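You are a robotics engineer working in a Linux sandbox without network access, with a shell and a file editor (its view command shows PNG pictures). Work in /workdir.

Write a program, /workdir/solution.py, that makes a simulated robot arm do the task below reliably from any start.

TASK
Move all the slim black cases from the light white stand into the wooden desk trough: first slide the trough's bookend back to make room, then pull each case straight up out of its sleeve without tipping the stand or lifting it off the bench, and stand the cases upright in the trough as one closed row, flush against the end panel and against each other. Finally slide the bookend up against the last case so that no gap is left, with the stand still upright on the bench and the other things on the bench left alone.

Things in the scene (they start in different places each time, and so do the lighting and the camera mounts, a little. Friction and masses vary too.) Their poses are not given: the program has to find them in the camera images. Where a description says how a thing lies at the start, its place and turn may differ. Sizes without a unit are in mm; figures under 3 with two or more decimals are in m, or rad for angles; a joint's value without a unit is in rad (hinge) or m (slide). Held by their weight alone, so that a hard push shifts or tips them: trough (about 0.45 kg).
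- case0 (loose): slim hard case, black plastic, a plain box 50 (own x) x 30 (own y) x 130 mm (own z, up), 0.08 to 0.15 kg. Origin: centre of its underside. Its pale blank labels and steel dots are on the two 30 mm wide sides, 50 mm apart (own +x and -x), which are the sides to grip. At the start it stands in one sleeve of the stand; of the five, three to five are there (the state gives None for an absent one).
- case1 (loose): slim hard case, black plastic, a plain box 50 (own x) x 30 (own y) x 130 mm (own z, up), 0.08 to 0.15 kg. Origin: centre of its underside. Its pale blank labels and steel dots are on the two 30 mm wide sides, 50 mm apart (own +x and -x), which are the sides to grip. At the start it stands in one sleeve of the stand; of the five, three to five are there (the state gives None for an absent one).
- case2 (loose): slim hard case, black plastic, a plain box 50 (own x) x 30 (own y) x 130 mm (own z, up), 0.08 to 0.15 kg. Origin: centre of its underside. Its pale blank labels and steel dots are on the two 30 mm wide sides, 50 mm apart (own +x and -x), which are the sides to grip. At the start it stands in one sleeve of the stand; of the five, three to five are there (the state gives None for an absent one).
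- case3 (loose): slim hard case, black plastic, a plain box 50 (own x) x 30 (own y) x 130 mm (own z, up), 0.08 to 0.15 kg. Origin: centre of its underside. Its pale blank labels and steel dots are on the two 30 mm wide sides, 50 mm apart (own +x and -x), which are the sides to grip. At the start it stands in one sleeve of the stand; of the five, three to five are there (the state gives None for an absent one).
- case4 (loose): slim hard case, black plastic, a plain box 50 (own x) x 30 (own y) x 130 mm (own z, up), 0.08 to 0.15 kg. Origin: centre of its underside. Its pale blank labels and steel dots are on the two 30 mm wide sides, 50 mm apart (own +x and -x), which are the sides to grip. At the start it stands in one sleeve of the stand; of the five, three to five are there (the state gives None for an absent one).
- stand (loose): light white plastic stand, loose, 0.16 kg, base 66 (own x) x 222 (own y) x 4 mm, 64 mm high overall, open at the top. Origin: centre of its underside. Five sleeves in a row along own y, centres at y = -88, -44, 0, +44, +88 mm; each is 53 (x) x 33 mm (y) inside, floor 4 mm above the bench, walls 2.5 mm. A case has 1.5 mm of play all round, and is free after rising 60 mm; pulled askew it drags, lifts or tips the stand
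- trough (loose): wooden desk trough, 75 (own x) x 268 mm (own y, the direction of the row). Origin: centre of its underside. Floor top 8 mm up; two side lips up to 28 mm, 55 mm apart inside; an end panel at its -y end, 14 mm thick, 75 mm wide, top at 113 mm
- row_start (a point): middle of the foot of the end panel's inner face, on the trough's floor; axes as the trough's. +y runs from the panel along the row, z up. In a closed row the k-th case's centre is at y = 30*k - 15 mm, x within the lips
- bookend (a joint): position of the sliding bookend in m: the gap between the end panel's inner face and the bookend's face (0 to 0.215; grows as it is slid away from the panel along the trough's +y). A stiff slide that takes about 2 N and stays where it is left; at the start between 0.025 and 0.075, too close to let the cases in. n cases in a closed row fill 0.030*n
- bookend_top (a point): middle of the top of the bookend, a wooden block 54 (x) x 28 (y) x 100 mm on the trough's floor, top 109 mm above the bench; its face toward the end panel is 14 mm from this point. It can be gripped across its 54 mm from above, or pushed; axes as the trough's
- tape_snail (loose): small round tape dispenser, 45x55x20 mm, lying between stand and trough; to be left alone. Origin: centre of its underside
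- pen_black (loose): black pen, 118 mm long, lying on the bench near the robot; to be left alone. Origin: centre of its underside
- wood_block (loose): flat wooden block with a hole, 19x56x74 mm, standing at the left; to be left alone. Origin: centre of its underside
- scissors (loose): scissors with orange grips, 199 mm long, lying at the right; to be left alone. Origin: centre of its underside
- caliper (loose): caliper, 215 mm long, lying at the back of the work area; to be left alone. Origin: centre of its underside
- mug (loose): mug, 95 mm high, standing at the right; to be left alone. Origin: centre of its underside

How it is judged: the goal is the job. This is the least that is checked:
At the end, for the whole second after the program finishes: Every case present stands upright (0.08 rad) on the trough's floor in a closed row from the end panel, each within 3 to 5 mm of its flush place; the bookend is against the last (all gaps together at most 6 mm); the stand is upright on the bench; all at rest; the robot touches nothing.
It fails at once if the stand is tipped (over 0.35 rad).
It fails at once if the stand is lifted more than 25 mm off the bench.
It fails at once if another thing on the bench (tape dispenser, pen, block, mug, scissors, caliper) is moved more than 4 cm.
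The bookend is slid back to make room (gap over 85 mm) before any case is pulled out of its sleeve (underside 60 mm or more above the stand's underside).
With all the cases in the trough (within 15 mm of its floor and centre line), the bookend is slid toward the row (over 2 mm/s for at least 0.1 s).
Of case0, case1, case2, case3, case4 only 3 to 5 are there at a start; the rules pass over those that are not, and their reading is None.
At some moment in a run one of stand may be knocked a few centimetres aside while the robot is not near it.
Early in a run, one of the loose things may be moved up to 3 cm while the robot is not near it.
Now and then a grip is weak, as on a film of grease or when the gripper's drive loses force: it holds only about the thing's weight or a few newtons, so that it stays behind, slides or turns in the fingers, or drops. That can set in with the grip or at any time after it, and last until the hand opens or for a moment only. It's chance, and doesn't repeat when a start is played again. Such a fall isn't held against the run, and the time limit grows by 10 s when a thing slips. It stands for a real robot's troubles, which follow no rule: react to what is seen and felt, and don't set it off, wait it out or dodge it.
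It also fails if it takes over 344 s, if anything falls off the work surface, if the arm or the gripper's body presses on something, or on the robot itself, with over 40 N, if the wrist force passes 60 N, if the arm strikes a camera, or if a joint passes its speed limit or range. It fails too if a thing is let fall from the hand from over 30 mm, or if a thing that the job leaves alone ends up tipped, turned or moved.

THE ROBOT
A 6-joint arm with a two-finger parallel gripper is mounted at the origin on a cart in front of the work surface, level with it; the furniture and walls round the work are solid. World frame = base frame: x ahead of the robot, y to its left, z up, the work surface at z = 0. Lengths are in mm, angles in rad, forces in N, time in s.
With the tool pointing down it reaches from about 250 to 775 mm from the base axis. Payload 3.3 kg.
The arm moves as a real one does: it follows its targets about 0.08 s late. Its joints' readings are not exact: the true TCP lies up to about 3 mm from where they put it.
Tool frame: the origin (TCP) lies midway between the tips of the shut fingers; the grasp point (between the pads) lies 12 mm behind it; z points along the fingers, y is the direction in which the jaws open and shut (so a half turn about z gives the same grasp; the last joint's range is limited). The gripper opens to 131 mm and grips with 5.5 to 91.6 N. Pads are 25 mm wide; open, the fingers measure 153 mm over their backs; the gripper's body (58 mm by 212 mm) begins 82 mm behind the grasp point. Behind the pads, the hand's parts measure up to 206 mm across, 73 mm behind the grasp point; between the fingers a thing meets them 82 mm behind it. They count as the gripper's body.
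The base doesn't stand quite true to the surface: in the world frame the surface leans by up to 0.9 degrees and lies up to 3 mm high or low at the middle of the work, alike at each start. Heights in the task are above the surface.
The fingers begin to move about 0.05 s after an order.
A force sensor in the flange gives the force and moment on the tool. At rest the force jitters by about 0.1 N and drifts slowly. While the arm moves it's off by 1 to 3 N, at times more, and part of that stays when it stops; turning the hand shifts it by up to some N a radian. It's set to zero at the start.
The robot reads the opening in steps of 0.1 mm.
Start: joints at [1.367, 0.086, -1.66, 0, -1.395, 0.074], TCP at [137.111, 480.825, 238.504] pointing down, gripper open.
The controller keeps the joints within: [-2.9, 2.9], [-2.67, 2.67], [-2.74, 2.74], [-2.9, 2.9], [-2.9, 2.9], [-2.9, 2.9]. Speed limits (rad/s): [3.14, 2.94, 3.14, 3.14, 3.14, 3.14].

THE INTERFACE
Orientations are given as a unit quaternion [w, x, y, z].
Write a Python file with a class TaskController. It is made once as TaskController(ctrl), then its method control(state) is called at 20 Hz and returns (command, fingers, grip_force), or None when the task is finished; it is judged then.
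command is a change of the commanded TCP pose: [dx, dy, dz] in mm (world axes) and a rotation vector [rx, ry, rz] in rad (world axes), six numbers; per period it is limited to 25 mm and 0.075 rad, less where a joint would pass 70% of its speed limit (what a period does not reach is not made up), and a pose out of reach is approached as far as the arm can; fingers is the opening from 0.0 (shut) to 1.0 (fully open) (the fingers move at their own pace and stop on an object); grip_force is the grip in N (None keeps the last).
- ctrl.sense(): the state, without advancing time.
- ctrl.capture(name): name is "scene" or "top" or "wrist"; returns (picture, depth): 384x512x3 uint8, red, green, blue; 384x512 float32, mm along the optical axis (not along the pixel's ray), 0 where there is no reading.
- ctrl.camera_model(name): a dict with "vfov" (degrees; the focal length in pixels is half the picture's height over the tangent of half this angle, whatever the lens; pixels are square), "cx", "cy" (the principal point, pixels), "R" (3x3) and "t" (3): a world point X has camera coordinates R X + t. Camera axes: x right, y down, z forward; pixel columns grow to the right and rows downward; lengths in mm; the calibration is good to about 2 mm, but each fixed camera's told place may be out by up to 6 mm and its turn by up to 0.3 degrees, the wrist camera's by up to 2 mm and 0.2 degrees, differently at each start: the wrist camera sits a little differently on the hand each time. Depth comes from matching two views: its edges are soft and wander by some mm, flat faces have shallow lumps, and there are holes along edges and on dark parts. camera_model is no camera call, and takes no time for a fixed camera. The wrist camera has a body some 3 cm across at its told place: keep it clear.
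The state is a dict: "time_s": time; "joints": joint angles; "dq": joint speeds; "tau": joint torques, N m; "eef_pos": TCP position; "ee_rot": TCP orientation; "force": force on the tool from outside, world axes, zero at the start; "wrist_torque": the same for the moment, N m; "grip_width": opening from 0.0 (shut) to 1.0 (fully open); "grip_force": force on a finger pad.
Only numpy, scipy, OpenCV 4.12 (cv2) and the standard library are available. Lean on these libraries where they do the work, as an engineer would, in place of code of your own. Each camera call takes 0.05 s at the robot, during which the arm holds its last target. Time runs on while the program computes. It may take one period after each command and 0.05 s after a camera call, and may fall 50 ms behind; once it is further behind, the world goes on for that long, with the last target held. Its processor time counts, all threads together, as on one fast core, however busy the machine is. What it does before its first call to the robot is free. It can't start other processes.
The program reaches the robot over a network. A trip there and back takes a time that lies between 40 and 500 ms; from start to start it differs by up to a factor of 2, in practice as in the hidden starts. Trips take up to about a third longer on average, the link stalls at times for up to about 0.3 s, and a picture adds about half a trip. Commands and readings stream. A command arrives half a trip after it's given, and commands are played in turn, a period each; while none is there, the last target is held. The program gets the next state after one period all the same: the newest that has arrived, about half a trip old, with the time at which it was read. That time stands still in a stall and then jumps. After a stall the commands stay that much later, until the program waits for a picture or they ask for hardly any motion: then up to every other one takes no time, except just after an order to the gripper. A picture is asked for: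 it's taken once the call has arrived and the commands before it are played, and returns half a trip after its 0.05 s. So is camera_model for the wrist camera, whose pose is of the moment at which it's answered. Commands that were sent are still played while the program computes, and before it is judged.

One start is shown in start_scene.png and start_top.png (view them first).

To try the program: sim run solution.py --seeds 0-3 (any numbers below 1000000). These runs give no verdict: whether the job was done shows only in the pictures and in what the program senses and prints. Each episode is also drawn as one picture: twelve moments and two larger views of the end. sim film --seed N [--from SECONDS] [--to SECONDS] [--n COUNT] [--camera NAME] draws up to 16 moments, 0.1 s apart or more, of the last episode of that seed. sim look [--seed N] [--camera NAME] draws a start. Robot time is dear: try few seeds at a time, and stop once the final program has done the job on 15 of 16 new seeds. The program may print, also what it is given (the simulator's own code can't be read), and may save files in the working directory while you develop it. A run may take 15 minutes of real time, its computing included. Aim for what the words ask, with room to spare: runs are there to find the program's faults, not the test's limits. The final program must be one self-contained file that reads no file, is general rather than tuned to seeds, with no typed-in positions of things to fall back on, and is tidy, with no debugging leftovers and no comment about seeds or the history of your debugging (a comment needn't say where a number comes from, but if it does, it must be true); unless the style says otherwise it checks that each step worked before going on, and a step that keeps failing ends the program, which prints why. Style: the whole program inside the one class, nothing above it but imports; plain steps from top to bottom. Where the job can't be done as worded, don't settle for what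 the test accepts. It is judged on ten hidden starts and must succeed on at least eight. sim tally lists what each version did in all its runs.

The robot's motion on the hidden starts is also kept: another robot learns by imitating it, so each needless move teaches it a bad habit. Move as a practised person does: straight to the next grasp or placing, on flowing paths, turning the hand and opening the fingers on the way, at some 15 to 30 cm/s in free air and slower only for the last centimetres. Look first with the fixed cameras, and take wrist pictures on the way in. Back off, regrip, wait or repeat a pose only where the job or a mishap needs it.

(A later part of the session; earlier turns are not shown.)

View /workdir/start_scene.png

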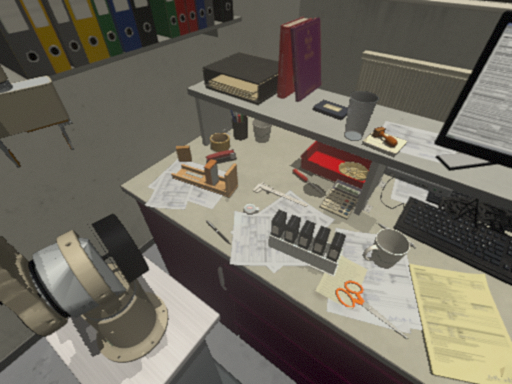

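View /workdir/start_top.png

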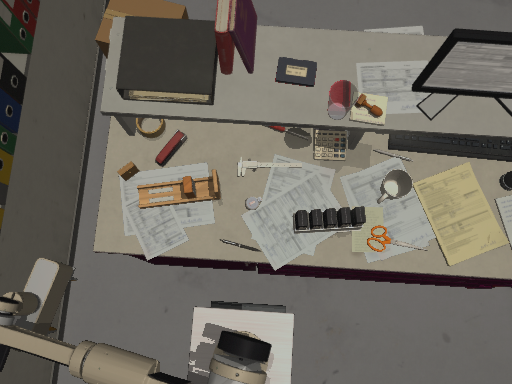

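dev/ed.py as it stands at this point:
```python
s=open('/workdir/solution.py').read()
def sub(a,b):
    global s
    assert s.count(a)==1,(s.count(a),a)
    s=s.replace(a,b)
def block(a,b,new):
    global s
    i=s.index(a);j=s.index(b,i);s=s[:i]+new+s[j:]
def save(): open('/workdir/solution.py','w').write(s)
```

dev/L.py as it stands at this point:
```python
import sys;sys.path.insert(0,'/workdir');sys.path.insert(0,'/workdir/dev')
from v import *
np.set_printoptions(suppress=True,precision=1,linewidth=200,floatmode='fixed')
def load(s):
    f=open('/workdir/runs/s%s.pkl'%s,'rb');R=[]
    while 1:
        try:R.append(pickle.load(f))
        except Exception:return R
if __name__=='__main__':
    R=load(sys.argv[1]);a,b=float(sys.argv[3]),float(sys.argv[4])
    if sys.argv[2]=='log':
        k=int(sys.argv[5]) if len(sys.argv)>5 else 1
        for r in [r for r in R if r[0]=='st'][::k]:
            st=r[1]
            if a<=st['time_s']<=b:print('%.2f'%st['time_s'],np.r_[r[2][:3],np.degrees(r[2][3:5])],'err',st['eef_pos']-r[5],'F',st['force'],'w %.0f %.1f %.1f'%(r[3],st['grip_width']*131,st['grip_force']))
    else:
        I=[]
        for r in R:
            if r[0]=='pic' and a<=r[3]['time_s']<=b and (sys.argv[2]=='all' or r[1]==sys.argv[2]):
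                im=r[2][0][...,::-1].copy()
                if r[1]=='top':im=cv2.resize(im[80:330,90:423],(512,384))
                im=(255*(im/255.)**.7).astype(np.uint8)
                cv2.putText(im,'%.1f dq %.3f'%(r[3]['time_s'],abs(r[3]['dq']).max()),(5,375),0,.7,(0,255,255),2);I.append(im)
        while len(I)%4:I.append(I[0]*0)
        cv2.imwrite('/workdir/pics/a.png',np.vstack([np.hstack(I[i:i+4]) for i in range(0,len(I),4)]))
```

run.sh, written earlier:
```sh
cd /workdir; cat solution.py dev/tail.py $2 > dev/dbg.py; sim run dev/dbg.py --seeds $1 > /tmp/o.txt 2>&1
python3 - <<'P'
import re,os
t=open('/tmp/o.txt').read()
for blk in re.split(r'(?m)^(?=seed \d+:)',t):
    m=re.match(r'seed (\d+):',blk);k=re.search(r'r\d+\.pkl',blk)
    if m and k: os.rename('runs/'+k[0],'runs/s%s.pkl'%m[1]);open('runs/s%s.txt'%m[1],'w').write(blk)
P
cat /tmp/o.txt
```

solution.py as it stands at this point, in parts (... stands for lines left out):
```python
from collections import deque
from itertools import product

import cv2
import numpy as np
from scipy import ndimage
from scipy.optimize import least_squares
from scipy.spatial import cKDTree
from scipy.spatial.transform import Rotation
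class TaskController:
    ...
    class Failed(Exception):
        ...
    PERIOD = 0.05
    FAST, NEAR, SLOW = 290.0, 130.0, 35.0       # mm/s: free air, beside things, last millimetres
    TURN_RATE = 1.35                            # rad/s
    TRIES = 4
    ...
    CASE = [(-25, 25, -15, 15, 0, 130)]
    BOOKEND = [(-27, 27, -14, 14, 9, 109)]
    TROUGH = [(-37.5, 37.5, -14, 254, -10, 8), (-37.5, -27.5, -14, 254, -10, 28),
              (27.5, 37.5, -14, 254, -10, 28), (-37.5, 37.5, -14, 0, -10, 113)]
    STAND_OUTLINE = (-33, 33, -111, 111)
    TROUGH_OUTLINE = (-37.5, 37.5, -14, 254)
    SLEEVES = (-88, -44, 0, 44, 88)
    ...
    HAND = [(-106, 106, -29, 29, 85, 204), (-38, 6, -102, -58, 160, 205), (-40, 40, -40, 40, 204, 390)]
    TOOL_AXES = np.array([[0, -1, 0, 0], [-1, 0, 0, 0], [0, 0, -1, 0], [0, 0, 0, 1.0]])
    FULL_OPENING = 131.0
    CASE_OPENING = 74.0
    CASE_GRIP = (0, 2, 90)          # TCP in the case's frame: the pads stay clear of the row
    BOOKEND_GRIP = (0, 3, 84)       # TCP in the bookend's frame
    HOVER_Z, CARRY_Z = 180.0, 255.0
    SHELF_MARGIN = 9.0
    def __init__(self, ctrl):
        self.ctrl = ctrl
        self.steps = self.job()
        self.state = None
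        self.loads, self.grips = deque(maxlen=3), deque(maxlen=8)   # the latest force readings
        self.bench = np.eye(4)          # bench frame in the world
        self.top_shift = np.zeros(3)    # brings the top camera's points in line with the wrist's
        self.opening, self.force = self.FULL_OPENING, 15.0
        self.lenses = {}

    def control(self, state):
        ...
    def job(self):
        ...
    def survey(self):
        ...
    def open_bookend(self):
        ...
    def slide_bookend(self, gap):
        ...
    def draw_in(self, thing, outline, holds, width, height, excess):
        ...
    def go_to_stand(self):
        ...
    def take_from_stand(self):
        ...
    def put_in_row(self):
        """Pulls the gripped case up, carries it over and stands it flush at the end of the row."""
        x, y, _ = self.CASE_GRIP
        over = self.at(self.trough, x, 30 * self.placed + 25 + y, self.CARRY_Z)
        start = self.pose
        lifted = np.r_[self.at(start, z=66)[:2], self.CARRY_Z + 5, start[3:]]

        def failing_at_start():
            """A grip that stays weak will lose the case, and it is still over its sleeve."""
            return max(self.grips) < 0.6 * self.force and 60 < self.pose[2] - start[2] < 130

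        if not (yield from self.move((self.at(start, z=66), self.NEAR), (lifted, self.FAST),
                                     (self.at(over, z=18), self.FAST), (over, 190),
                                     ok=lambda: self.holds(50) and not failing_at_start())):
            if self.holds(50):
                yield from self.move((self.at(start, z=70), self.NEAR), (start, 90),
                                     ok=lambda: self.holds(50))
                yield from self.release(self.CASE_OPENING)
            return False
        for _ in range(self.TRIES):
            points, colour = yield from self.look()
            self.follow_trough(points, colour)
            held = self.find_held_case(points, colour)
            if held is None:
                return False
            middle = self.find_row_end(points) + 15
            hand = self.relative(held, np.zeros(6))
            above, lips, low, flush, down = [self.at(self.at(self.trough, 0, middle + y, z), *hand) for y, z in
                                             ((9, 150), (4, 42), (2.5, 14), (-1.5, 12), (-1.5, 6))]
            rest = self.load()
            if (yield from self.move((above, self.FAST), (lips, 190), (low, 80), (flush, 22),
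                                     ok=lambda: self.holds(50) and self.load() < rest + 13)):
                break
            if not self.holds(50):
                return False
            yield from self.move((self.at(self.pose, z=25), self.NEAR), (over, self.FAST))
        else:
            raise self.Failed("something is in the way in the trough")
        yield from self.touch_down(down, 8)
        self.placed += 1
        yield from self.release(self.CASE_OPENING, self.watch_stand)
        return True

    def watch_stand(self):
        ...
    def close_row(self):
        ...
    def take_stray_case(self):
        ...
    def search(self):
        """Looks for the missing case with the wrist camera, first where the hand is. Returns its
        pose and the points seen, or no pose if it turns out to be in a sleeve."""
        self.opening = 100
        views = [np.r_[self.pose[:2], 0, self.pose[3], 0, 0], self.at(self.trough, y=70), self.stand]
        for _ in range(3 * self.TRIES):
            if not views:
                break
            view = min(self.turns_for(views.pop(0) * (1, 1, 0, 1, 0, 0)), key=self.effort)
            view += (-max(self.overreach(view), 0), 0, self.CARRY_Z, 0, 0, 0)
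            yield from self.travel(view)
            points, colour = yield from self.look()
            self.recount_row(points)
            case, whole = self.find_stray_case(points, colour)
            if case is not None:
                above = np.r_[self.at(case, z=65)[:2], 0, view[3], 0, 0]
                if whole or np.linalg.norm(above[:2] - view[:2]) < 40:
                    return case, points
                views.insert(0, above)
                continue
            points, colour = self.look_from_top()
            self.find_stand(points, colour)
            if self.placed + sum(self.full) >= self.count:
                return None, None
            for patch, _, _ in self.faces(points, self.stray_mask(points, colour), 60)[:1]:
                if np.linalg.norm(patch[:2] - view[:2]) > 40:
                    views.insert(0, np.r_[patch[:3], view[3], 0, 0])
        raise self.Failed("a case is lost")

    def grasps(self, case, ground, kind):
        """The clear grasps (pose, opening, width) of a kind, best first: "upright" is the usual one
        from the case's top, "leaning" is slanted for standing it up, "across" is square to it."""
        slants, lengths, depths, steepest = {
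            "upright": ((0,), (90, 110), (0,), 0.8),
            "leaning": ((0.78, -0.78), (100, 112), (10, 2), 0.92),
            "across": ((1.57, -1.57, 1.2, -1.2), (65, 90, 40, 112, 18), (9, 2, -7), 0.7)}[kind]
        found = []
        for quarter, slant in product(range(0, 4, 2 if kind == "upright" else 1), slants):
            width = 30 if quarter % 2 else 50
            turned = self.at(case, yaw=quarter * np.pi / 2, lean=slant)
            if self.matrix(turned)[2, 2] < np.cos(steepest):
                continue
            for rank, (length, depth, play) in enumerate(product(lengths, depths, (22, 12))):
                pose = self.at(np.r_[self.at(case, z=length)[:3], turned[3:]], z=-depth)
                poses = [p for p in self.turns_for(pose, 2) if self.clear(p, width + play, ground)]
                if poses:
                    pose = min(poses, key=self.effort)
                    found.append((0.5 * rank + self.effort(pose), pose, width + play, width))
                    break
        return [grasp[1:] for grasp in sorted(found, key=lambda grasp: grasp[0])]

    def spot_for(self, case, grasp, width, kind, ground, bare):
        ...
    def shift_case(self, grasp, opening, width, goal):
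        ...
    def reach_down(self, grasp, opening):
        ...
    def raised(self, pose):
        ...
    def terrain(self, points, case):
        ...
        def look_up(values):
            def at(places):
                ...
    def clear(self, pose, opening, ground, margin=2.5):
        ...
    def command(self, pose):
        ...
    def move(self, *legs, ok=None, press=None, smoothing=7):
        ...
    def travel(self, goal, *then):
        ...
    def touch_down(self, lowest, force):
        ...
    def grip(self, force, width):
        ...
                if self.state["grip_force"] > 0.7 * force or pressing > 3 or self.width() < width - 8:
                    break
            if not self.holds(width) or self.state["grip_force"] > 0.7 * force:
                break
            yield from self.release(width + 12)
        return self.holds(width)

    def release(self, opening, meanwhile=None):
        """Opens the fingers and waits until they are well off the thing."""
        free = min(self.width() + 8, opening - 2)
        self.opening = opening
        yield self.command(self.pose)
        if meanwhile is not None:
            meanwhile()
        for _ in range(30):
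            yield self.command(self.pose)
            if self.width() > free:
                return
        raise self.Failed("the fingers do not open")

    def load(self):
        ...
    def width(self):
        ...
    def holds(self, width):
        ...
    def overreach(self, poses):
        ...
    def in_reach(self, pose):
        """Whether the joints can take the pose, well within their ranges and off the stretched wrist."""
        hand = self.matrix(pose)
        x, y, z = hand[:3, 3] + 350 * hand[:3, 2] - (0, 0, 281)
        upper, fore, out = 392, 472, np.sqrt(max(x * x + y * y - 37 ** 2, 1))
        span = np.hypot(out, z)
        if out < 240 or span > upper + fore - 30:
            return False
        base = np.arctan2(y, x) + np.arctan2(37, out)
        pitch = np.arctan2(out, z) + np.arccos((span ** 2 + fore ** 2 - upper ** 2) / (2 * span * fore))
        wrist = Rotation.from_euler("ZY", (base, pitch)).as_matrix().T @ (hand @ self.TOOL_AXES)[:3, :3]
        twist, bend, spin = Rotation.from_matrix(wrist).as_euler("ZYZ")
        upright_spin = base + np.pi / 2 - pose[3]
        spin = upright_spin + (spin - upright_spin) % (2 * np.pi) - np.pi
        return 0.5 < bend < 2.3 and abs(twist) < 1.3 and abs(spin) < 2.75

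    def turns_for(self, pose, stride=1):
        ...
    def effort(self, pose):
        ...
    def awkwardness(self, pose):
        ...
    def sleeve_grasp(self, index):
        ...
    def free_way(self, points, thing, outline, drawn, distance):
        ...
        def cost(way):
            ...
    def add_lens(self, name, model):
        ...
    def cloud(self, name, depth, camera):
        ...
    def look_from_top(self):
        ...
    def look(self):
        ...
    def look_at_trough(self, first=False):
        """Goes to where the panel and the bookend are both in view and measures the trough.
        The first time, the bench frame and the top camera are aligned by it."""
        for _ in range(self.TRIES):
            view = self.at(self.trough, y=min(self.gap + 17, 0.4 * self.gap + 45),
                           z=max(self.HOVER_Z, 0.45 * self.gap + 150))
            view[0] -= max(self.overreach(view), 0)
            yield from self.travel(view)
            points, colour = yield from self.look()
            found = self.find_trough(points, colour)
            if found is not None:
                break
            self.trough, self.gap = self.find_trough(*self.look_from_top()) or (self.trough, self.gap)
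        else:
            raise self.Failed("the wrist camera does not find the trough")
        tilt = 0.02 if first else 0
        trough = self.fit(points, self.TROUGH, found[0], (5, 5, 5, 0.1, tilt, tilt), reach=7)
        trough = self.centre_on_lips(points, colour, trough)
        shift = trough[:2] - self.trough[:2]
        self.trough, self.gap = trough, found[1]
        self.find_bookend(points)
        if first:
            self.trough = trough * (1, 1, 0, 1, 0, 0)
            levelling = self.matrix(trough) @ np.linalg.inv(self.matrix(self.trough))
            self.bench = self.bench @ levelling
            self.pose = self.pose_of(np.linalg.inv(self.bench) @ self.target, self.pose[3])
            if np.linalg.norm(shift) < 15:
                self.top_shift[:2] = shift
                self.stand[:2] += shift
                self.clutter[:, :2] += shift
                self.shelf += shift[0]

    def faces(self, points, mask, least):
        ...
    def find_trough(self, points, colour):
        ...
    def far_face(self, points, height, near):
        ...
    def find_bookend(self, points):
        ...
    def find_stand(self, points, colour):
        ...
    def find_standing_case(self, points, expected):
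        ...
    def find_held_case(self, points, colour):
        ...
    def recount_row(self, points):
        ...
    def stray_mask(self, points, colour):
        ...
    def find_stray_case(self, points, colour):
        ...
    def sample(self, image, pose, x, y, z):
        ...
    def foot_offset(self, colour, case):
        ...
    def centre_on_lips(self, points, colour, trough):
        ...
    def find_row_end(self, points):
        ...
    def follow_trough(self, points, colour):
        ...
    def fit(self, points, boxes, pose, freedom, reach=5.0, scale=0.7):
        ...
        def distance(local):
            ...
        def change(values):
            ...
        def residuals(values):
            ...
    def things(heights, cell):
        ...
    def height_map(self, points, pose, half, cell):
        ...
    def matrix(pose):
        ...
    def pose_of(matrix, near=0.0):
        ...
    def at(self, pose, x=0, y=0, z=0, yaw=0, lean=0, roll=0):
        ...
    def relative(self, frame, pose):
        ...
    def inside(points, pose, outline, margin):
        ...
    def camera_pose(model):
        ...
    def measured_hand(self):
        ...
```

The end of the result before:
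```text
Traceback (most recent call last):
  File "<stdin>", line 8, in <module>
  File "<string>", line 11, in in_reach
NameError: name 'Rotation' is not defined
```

```bash
cd /workdir; cd dev; python3 - <<'E'
from ed import *
sub("from collections import deque\n","import warnings\nfrom collections import deque\n")
sub("        self.ctrl = ctrl\n","        warnings.filterwarnings(\"ignore\", \"Gimbal lock\")    # a lying case's pose is still valid\n        self.ctrl = ctrl\n")
save()
E
cd ..; python3 - <<'E'
import sys;sys.path.insert(0,'dev')
from L import *
from solution import TaskController as T, Rotation
import inspect,textwrap
src=textwrap.dedent(inspect.getsource(T.in_reach)).replace('return 0.5 < bend','return base,twist,bend,spin #');exec(src)
c=T(None)
for r in [r for r in load(4) if r[0]=='st'][::150]:
    c.state=r[1];p=c.pose_of(c.measured_hand(),r[2][3]);print(np.round(in_reach(c,p),2).tolist(),r[1]['joints'].round(2).tolist())
E
```

```text
[1.37, 0.0, 1.39, 0.07] [1.37, 0.09, -1.66, 0.0, -1.4, 0.07]
[0.14, 0.0, 1.24, 1.82] [0.14, 0.1, -1.78, 0.0, -1.24, 1.82]
[-0.35, 0.01, 1.08, 1.56] [-0.35, 0.25, -1.79, 0.01, -1.09, 1.56]
[-0.27, 0.01, 1.41, 1.64] [-0.27, 0.13, -1.59, 0.01, -1.41, 1.64]
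[0.24, -0.0, 1.43, 1.65] [0.24, 0.01, -1.68, -0.0, -1.43, 1.65]
[0.52, -0.01, 1.29, 1.51] [0.52, 0.16, -1.67, -0.01, -1.29, 1.51]
[-0.13, 0.0, 1.06, 1.79] [-0.13, 0.28, -1.79, 0.0, -1.06, 1.79]
```

```bash
cd /workdir; bash dev/run.sh 7 /tmp/x.py | grep -v 'find_stand '; python3 dev/L.py 7 wrist 11 45
```

View /workdir/pics/a.png

```text
seed 7: ran (65.09 s, 0.21 s of it while the program computed)
  peaks (forces smoothed over 0.04 s; joint_speed as a share of its limit): {'wrist_N': 20.34, 'joint_speed': 0.52}
  printed:
    LOG r24419318460.pkl
    0.00 > look_at_trough
    3.17   find_bookend 36.59 [0ms]
    3.17 < look_at_trough [491.68   2.38  -0.   -13.33   0.    -0.  ] gap 36.59 shelf 672 shift [-4.16 -2.11] lean [-0.36 -0.03]
    3.17 > slide_bookend
    8.63   find_standing_case [ 526.63 -170.46    5.93  -27.29    0.      0.  ] [16ms]
    11.37 FORCED DROP [502.22  -0.06 270.78  -0.27   0.     0.  ]
    11.93 WEAK 0.0 N w 51.8 z 265
    12.38   find_held_case None [0ms]
    12.38 > search
    12.43 weak over 0.0 N w 0.8 z 252
    12.63   find_stray_case (array([ 497.9 ,   50.09,   32.86, -103.76,   58.67,  -45.41]), True) [23ms]
    12.63   spot_for [425.99  91.43  92.89 180.    44.69   0.  ] [16ms]
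    12.63 > shift_case
    12.63 > reach_down
    15.35 < reach_down [455.99 128.46  60.77  43.91 -20.52  23.29]
    16.20 > search
    17.79   find_stray_case (array([426.15,  60.05,  14.02,  81.79, -89.96,  72.67]), True) [24ms]
    17.79   spot_for [440.51 188.79  97.58   0.    44.69   0.  ] [20ms]
    17.79 > shift_case
    17.79 > reach_down
    20.61 < reach_down [410.51 157.38  12.64   9.17 -45.3    0.06]
    25.36 > search
    26.86   find_stray_case (array([437.92, 185.16,  -1.36,  -0.75,  -0.13,   0.21]), True) [15ms]
    26.86 > reach_down
    28.46 < reach_down [438.26 185.37  88.64  -0.75  -0.13   0.21]
    30.97   find_held_case [  1.27  -0.65 -88.98   0.     0.01  -0.56] [16ms]
    30.97   find_row_end 0.0 trough [496.58   4.59  -1.12 -13.68   0.     0.  ] [0ms]
    35.07   find_standing_case [ 507.75 -210.06    6.25  -26.65    0.      0.  ] [12ms]
    38.73   find_held_case [  0.3   -2.79 -89.3    0.    -0.04   0.12] [16ms]
    38.73   find_row_end 32.34 trough [496.29   3.4   -1.26 -14.61   0.     0.  ] [4ms]
    43.14   find_standing_case [ 486.44 -247.59    6.39  -27.11    0.      0.  ] [15ms]
    47.55   find_held_case [  1.19  -3.46 -89.02   0.     0.07  -0.56] [16ms]
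    47.55   find_row_end 61.76 trough [495.81   3.46  -1.2  -14.65   0.     0.  ] [0ms]
    52.37   find_standing_case [ 447.48 -326.34    6.88  -26.65    0.      0.  ] [8ms]
    56.67   find_held_case [  0.83  -3.4  -89.35   0.    -0.05  -0.25] [12ms]
    56.67   find_row_end 91.7 trough [495.62   3.51  -1.02 -14.69   0.     0.  ] [4ms]
    60.13   find_bookend 139.54 [0ms]
    60.13   find_row_end 121.01 trough [495.48   3.55  -0.89 -14.7    0.     0.  ] [4ms]
    60.13 > slide_bookend
    62.53 > look_at_trough
    63.74   find_bookend 120.49 [0ms]
    63.74 < look_at_trough [495.85   4.15  -0.17 -14.51   0.     0.  ] gap 120.49 shelf 672 shift [-4.16 -2.11] lean [-0.36 -0.03]
    Done: 4 cases stand in a closed row.
seed 7 drawn, picture: /workdir/pics/film_42_7.png
1 run
```

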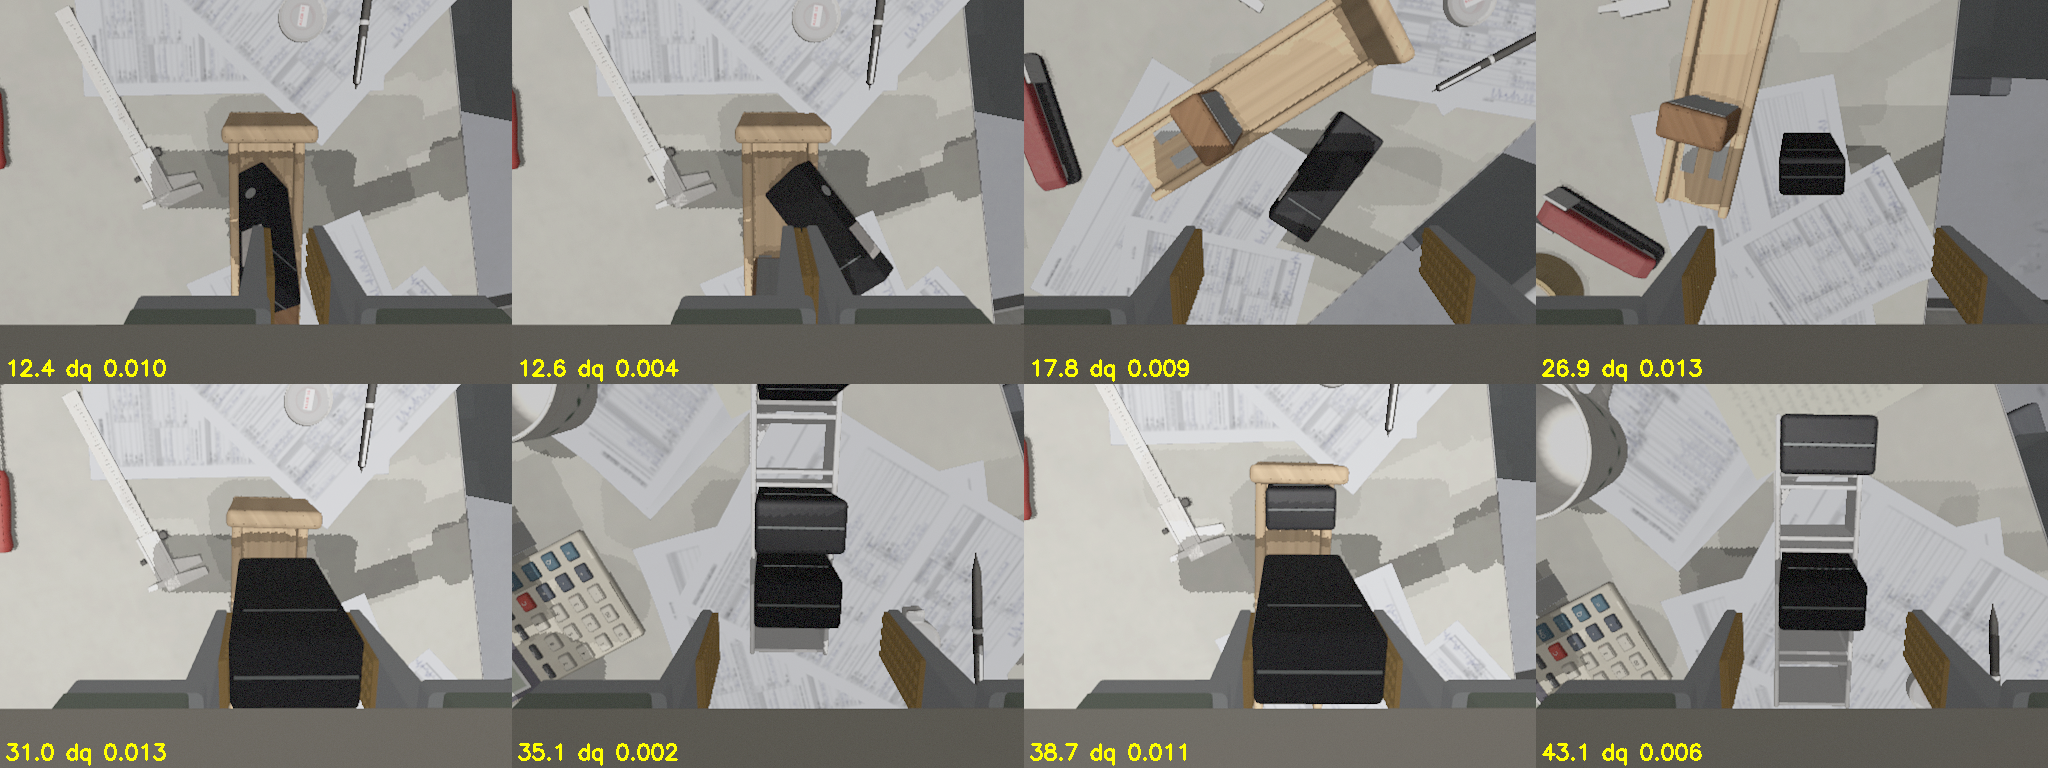

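```bash
cd /workdir/dev; python3 - <<'E'
from ed import *
sub('''            yield from self.travel(view)
            points, colour = yield from self.look()
            self.recount_row(points)
''','''            yield from self.travel(view)
            yield from self.release(100, 90)
            points, colour = yield from self.look()
            self.recount_row(points)
''')
sub('''                if whole or np.linalg.norm(above[:2] - view[:2]) < 40:
                    return case, points
                views.insert(0, above)
                continue
''','''                in_view = whole or np.linalg.norm(above[:2] - view[:2]) < 40
                flat = abs(self.matrix(case)[2, :3]).max() > 0.998
                if in_view and (flat or np.linalg.norm(self.matrix(case) - before) < 3):
                    return case, points
                before = self.matrix(case)
                views.insert(0, view if in_view else above)
                continue
''')
sub('''        pose and the points seen, or no pose if it turns out to be in a sleeve."""
        self.opening = 100
''','''        pose and the points seen, or no pose if it turns out to be in a sleeve. A case seen aslant
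        may still be falling, so it has to be seen in the same pose twice."""
        self.opening, before = 100, np.zeros((4, 4))
''')
block('    def release(','    def load(','''    def release(self, opening, enough=None, meanwhile=None):
        """Opens the fingers and waits until they are open enough, by default well off the thing."""
        enough = enough or min(self.width() + 8, opening - 2)
        self.opening = opening
        if meanwhile is not None:
            yield self.command(self.pose)
            meanwhile()
            self.state = self.ctrl.sense()
        for _ in range(50):
            if self.width() > enough:
                return
            yield self.command(self.pose)
        raise self.Failed("the fingers do not open")

''')
sub("self.release(self.CASE_OPENING, self.watch_stand)","self.release(self.CASE_OPENING, meanwhile=self.watch_stand)")
sub('''turned[3:]], z=-depth)''','''turned[3:]],
                               y=self.CASE_GRIP[1] * (kind == "upright"), z=-depth)''')
save()
E
cd ..; cat >> dev/drop.py <<'E'
_c3=TaskController.control
def control3(s,st):
    r=_c3(s,st)
    if getattr(s,'dropped',None) and s.placed>s.which and s.pose[2]>160: print('RECOVERED'); return None
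    return r
TaskController.control=control3
E
(cat dev/drop.py; echo 'SALT=1;FRAC=(8,42);WHICH=[0,0,1]') > /tmp/x.py; bash dev/run.sh 10,11,13,14,15,16 /tmp/x.py | grep -v -e 'find_stand ' -e look_at -e LOG -e slide_b -e find_bookend -e drawn -e row_end
```

```text
seed 10: ran (35.7 s, 0.13 s of it while the program computed)
  peaks (forces smoothed over 0.04 s; joint_speed as a share of its limit): {'wrist_N': 21.23, 'joint_speed': 0.63}
  printed:
    9.53   find_standing_case [428.05 146.41   0.11 111.81   0.     0.  ] [8ms]
    12.68 FORCED DROP [444.36 -69.73 266.5    0.83   0.     0.  ]
    12.93 WEAK 0.0 N w 52.0 z 267
    13.47 > search
    13.53 weak over 0.0 N w 2.3 z 272
    14.46   find_stray_case (array([ 392.68, -152.82,   23.99, -335.77,   -0.58,  -90.13]), True) [24ms]
    14.46   spot_for [ 338.02 -258.03   91.44   -0.    -44.69   -0.  ] [24ms]
    14.46 > shift_case
    14.46 > reach_down
    17.68 < reach_down [ 308.02 -191.     16.75  -65.18   45.44   -0.83]
    17.73 WEAK 0.0 N w 52.0 z 15
    18.04 weak over 21.6 N w 30.1 z 12
    23.73 > search
    25.37   find_stray_case (array([ 341.99, -240.85,   -0.77,  -90.72,   -0.4 ,    0.11]), True) [23ms]
    25.37 > reach_down
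    27.93 < reach_down [ 340.62 -241.     89.24   89.28    0.4    -0.11]
    31.34   find_held_case [  1.66  -0.26 -89.52   0.    -0.47  -0.12] [16ms]
    RECOVERED
seed 11: ran (30.62 s, 0.16 s of it while the program computed)
  peaks (forces smoothed over 0.04 s; joint_speed as a share of its limit): {'wrist_N': 13.87, 'joint_speed': 0.36}
  printed:
    10.03   find_standing_case [419.9  140.23  -1.27  58.98   0.     0.  ] [16ms]
    14.87   find_held_case [ -0.56  -2.5  -89.46   0.     0.02   0.  ] [20ms]
    20.19   find_standing_case [457.05 116.84  -0.81  59.45   0.     0.  ] [20ms]
    23.39 FORCED DROP [ 413.31 -119.17  266.2     0.32    0.      0.  ]
    23.64 WEAK 0.0 N w 51.8 z 268
    24.13 > search
    24.19 weak over 0.0 N w 2.6 z 272
    25.12   find_stray_case (None, False) [4ms]
    26.35   find_stray_case (None, False) [4ms]
    28.96   find_stray_case (None, False) [4ms]
    Stopped: a case is lost
seed 13: ran (21.87 s, 0.11 s of it while the program computed)
  peaks (forces smoothed over 0.04 s; joint_speed as a share of its limit): {'wrist_N': 16.03, 'joint_speed': 0.3}
  printed:
    8.93   find_standing_case [ 555.41 -205.1     6.36  -38.49    0.      0.  ] [20ms]
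    10.82 FORCED DROP [ 556.66 -203.54  166.92   -0.67    0.      0.  ]
    11.07 WEAK 0.0 N w 51.2 z 156
    11.58 > search
    11.63 weak over 0.0 N w 3.3 z 263
    12.64   find_stray_case (array([ 556.99, -205.58,    5.68,  -39.28,   -0.13,   -0.22]), True) [24ms]
    12.64 > reach_down
    14.34 < reach_down [ 558.11 -203.66   95.67  -39.28   -0.13   -0.22]
    17.44   find_held_case [  0.11  -1.59 -88.81   0.     0.38  -0.62] [16ms]
    RECOVERED
seed 14: ran (24.47 s, 0.5 s of it while the program computed)
  peaks (forces smoothed over 0.04 s; joint_speed as a share of its limit): {'wrist_N': 16.54, 'joint_speed': 0.3}
  printed:
    9.28   find_standing_case [ 511.95 -168.25    5.07  -44.69    0.      0.  ] [12ms]
    13.44   find_held_case [ -0.25  -2.29 -88.88   0.     0.11   0.  ] [16ms]
    18.26   find_standing_case [ 480.96 -198.42    5.47  -44.72    0.      0.  ] [15ms]
    21.00 FORCED DROP [488.02 -55.53 264.13  -0.43   0.     0.  ]
    21.21 WEAK 0.1 N w 50.2 z 263
    21.76 > search
    21.81 weak over 0.0 N w 1.9 z 268
    22.71   find_stray_case (array([433.64,  54.1 ,  15.43,  90.42, -89.89, 156.12]), True) [24ms]
    22.71   spot_for None [157ms]
    22.71   spot_for None [170ms]
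    Stopped: the fallen case lies where the hand cannot grip it
seed 15: ran (15.07 s, 0.56 s of it while the program computed)
  peaks (forces smoothed over 0.04 s; joint_speed as a share of its limit): {'wrist_N': 15.04, 'joint_speed': 0.28}
  printed:
    8.49   find_standing_case [361.6  315.62  -0.22  22.7    0.     0.  ] [12ms]
    11.39 FORCED DROP [401.24 136.56 264.97   0.1    0.     0.  ]
    11.54 WEAK 0.0 N w 50.2 z 266
    12.14 > search
    12.19 weak over 0.0 N w 1.9 z 271
    12.98   find_stray_case (array([ 412.3 ,   89.52,   13.69, -112.66,  -74.96,    8.04]), True) [20ms]
    13.22   find_stray_case (array([ 412.35,   89.97,   13.73, -113.81,  -74.99,    7.02]), True) [18ms]
    13.22   spot_for None [164ms]
    13.22   spot_for None [172ms]
    13.22   spot_for None [168ms]
    Stopped: the fallen case lies where the hand cannot grip it
seed 16: ran (19.11 s, 0.7 s of it while the program computed)
  peaks (forces smoothed over 0.04 s; joint_speed as a share of its limit): {'wrist_N': 14.41, 'joint_speed': 0.58}
  printed:
    8.28 > draw_in
    11.15 < draw_in [ 463.84 -181.56    0.     82.25    0.      0.  ]
    12.67   find_standing_case [ 374.85 -167.29    5.22   82.11    0.      0.  ] [16ms]
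    15.62 FORCED DROP [440.01 -47.83 267.58   0.52   0.     0.  ]
    15.82 WEAK 0.0 N w 51.8 z 267
    16.32 > search
    16.37 weak over 0.0 N w 2.6 z 268
    17.18   find_stray_case (array([414.66,   3.37,  25.31,  -6.58,  -0.53, -90.09]), True) [23ms]
    17.18   spot_for None [171ms]
    17.18   spot_for None [168ms]
    17.18   spot_for None [164ms]
    Stopped: the fallen case lies where the hand cannot grip it
6 run
```

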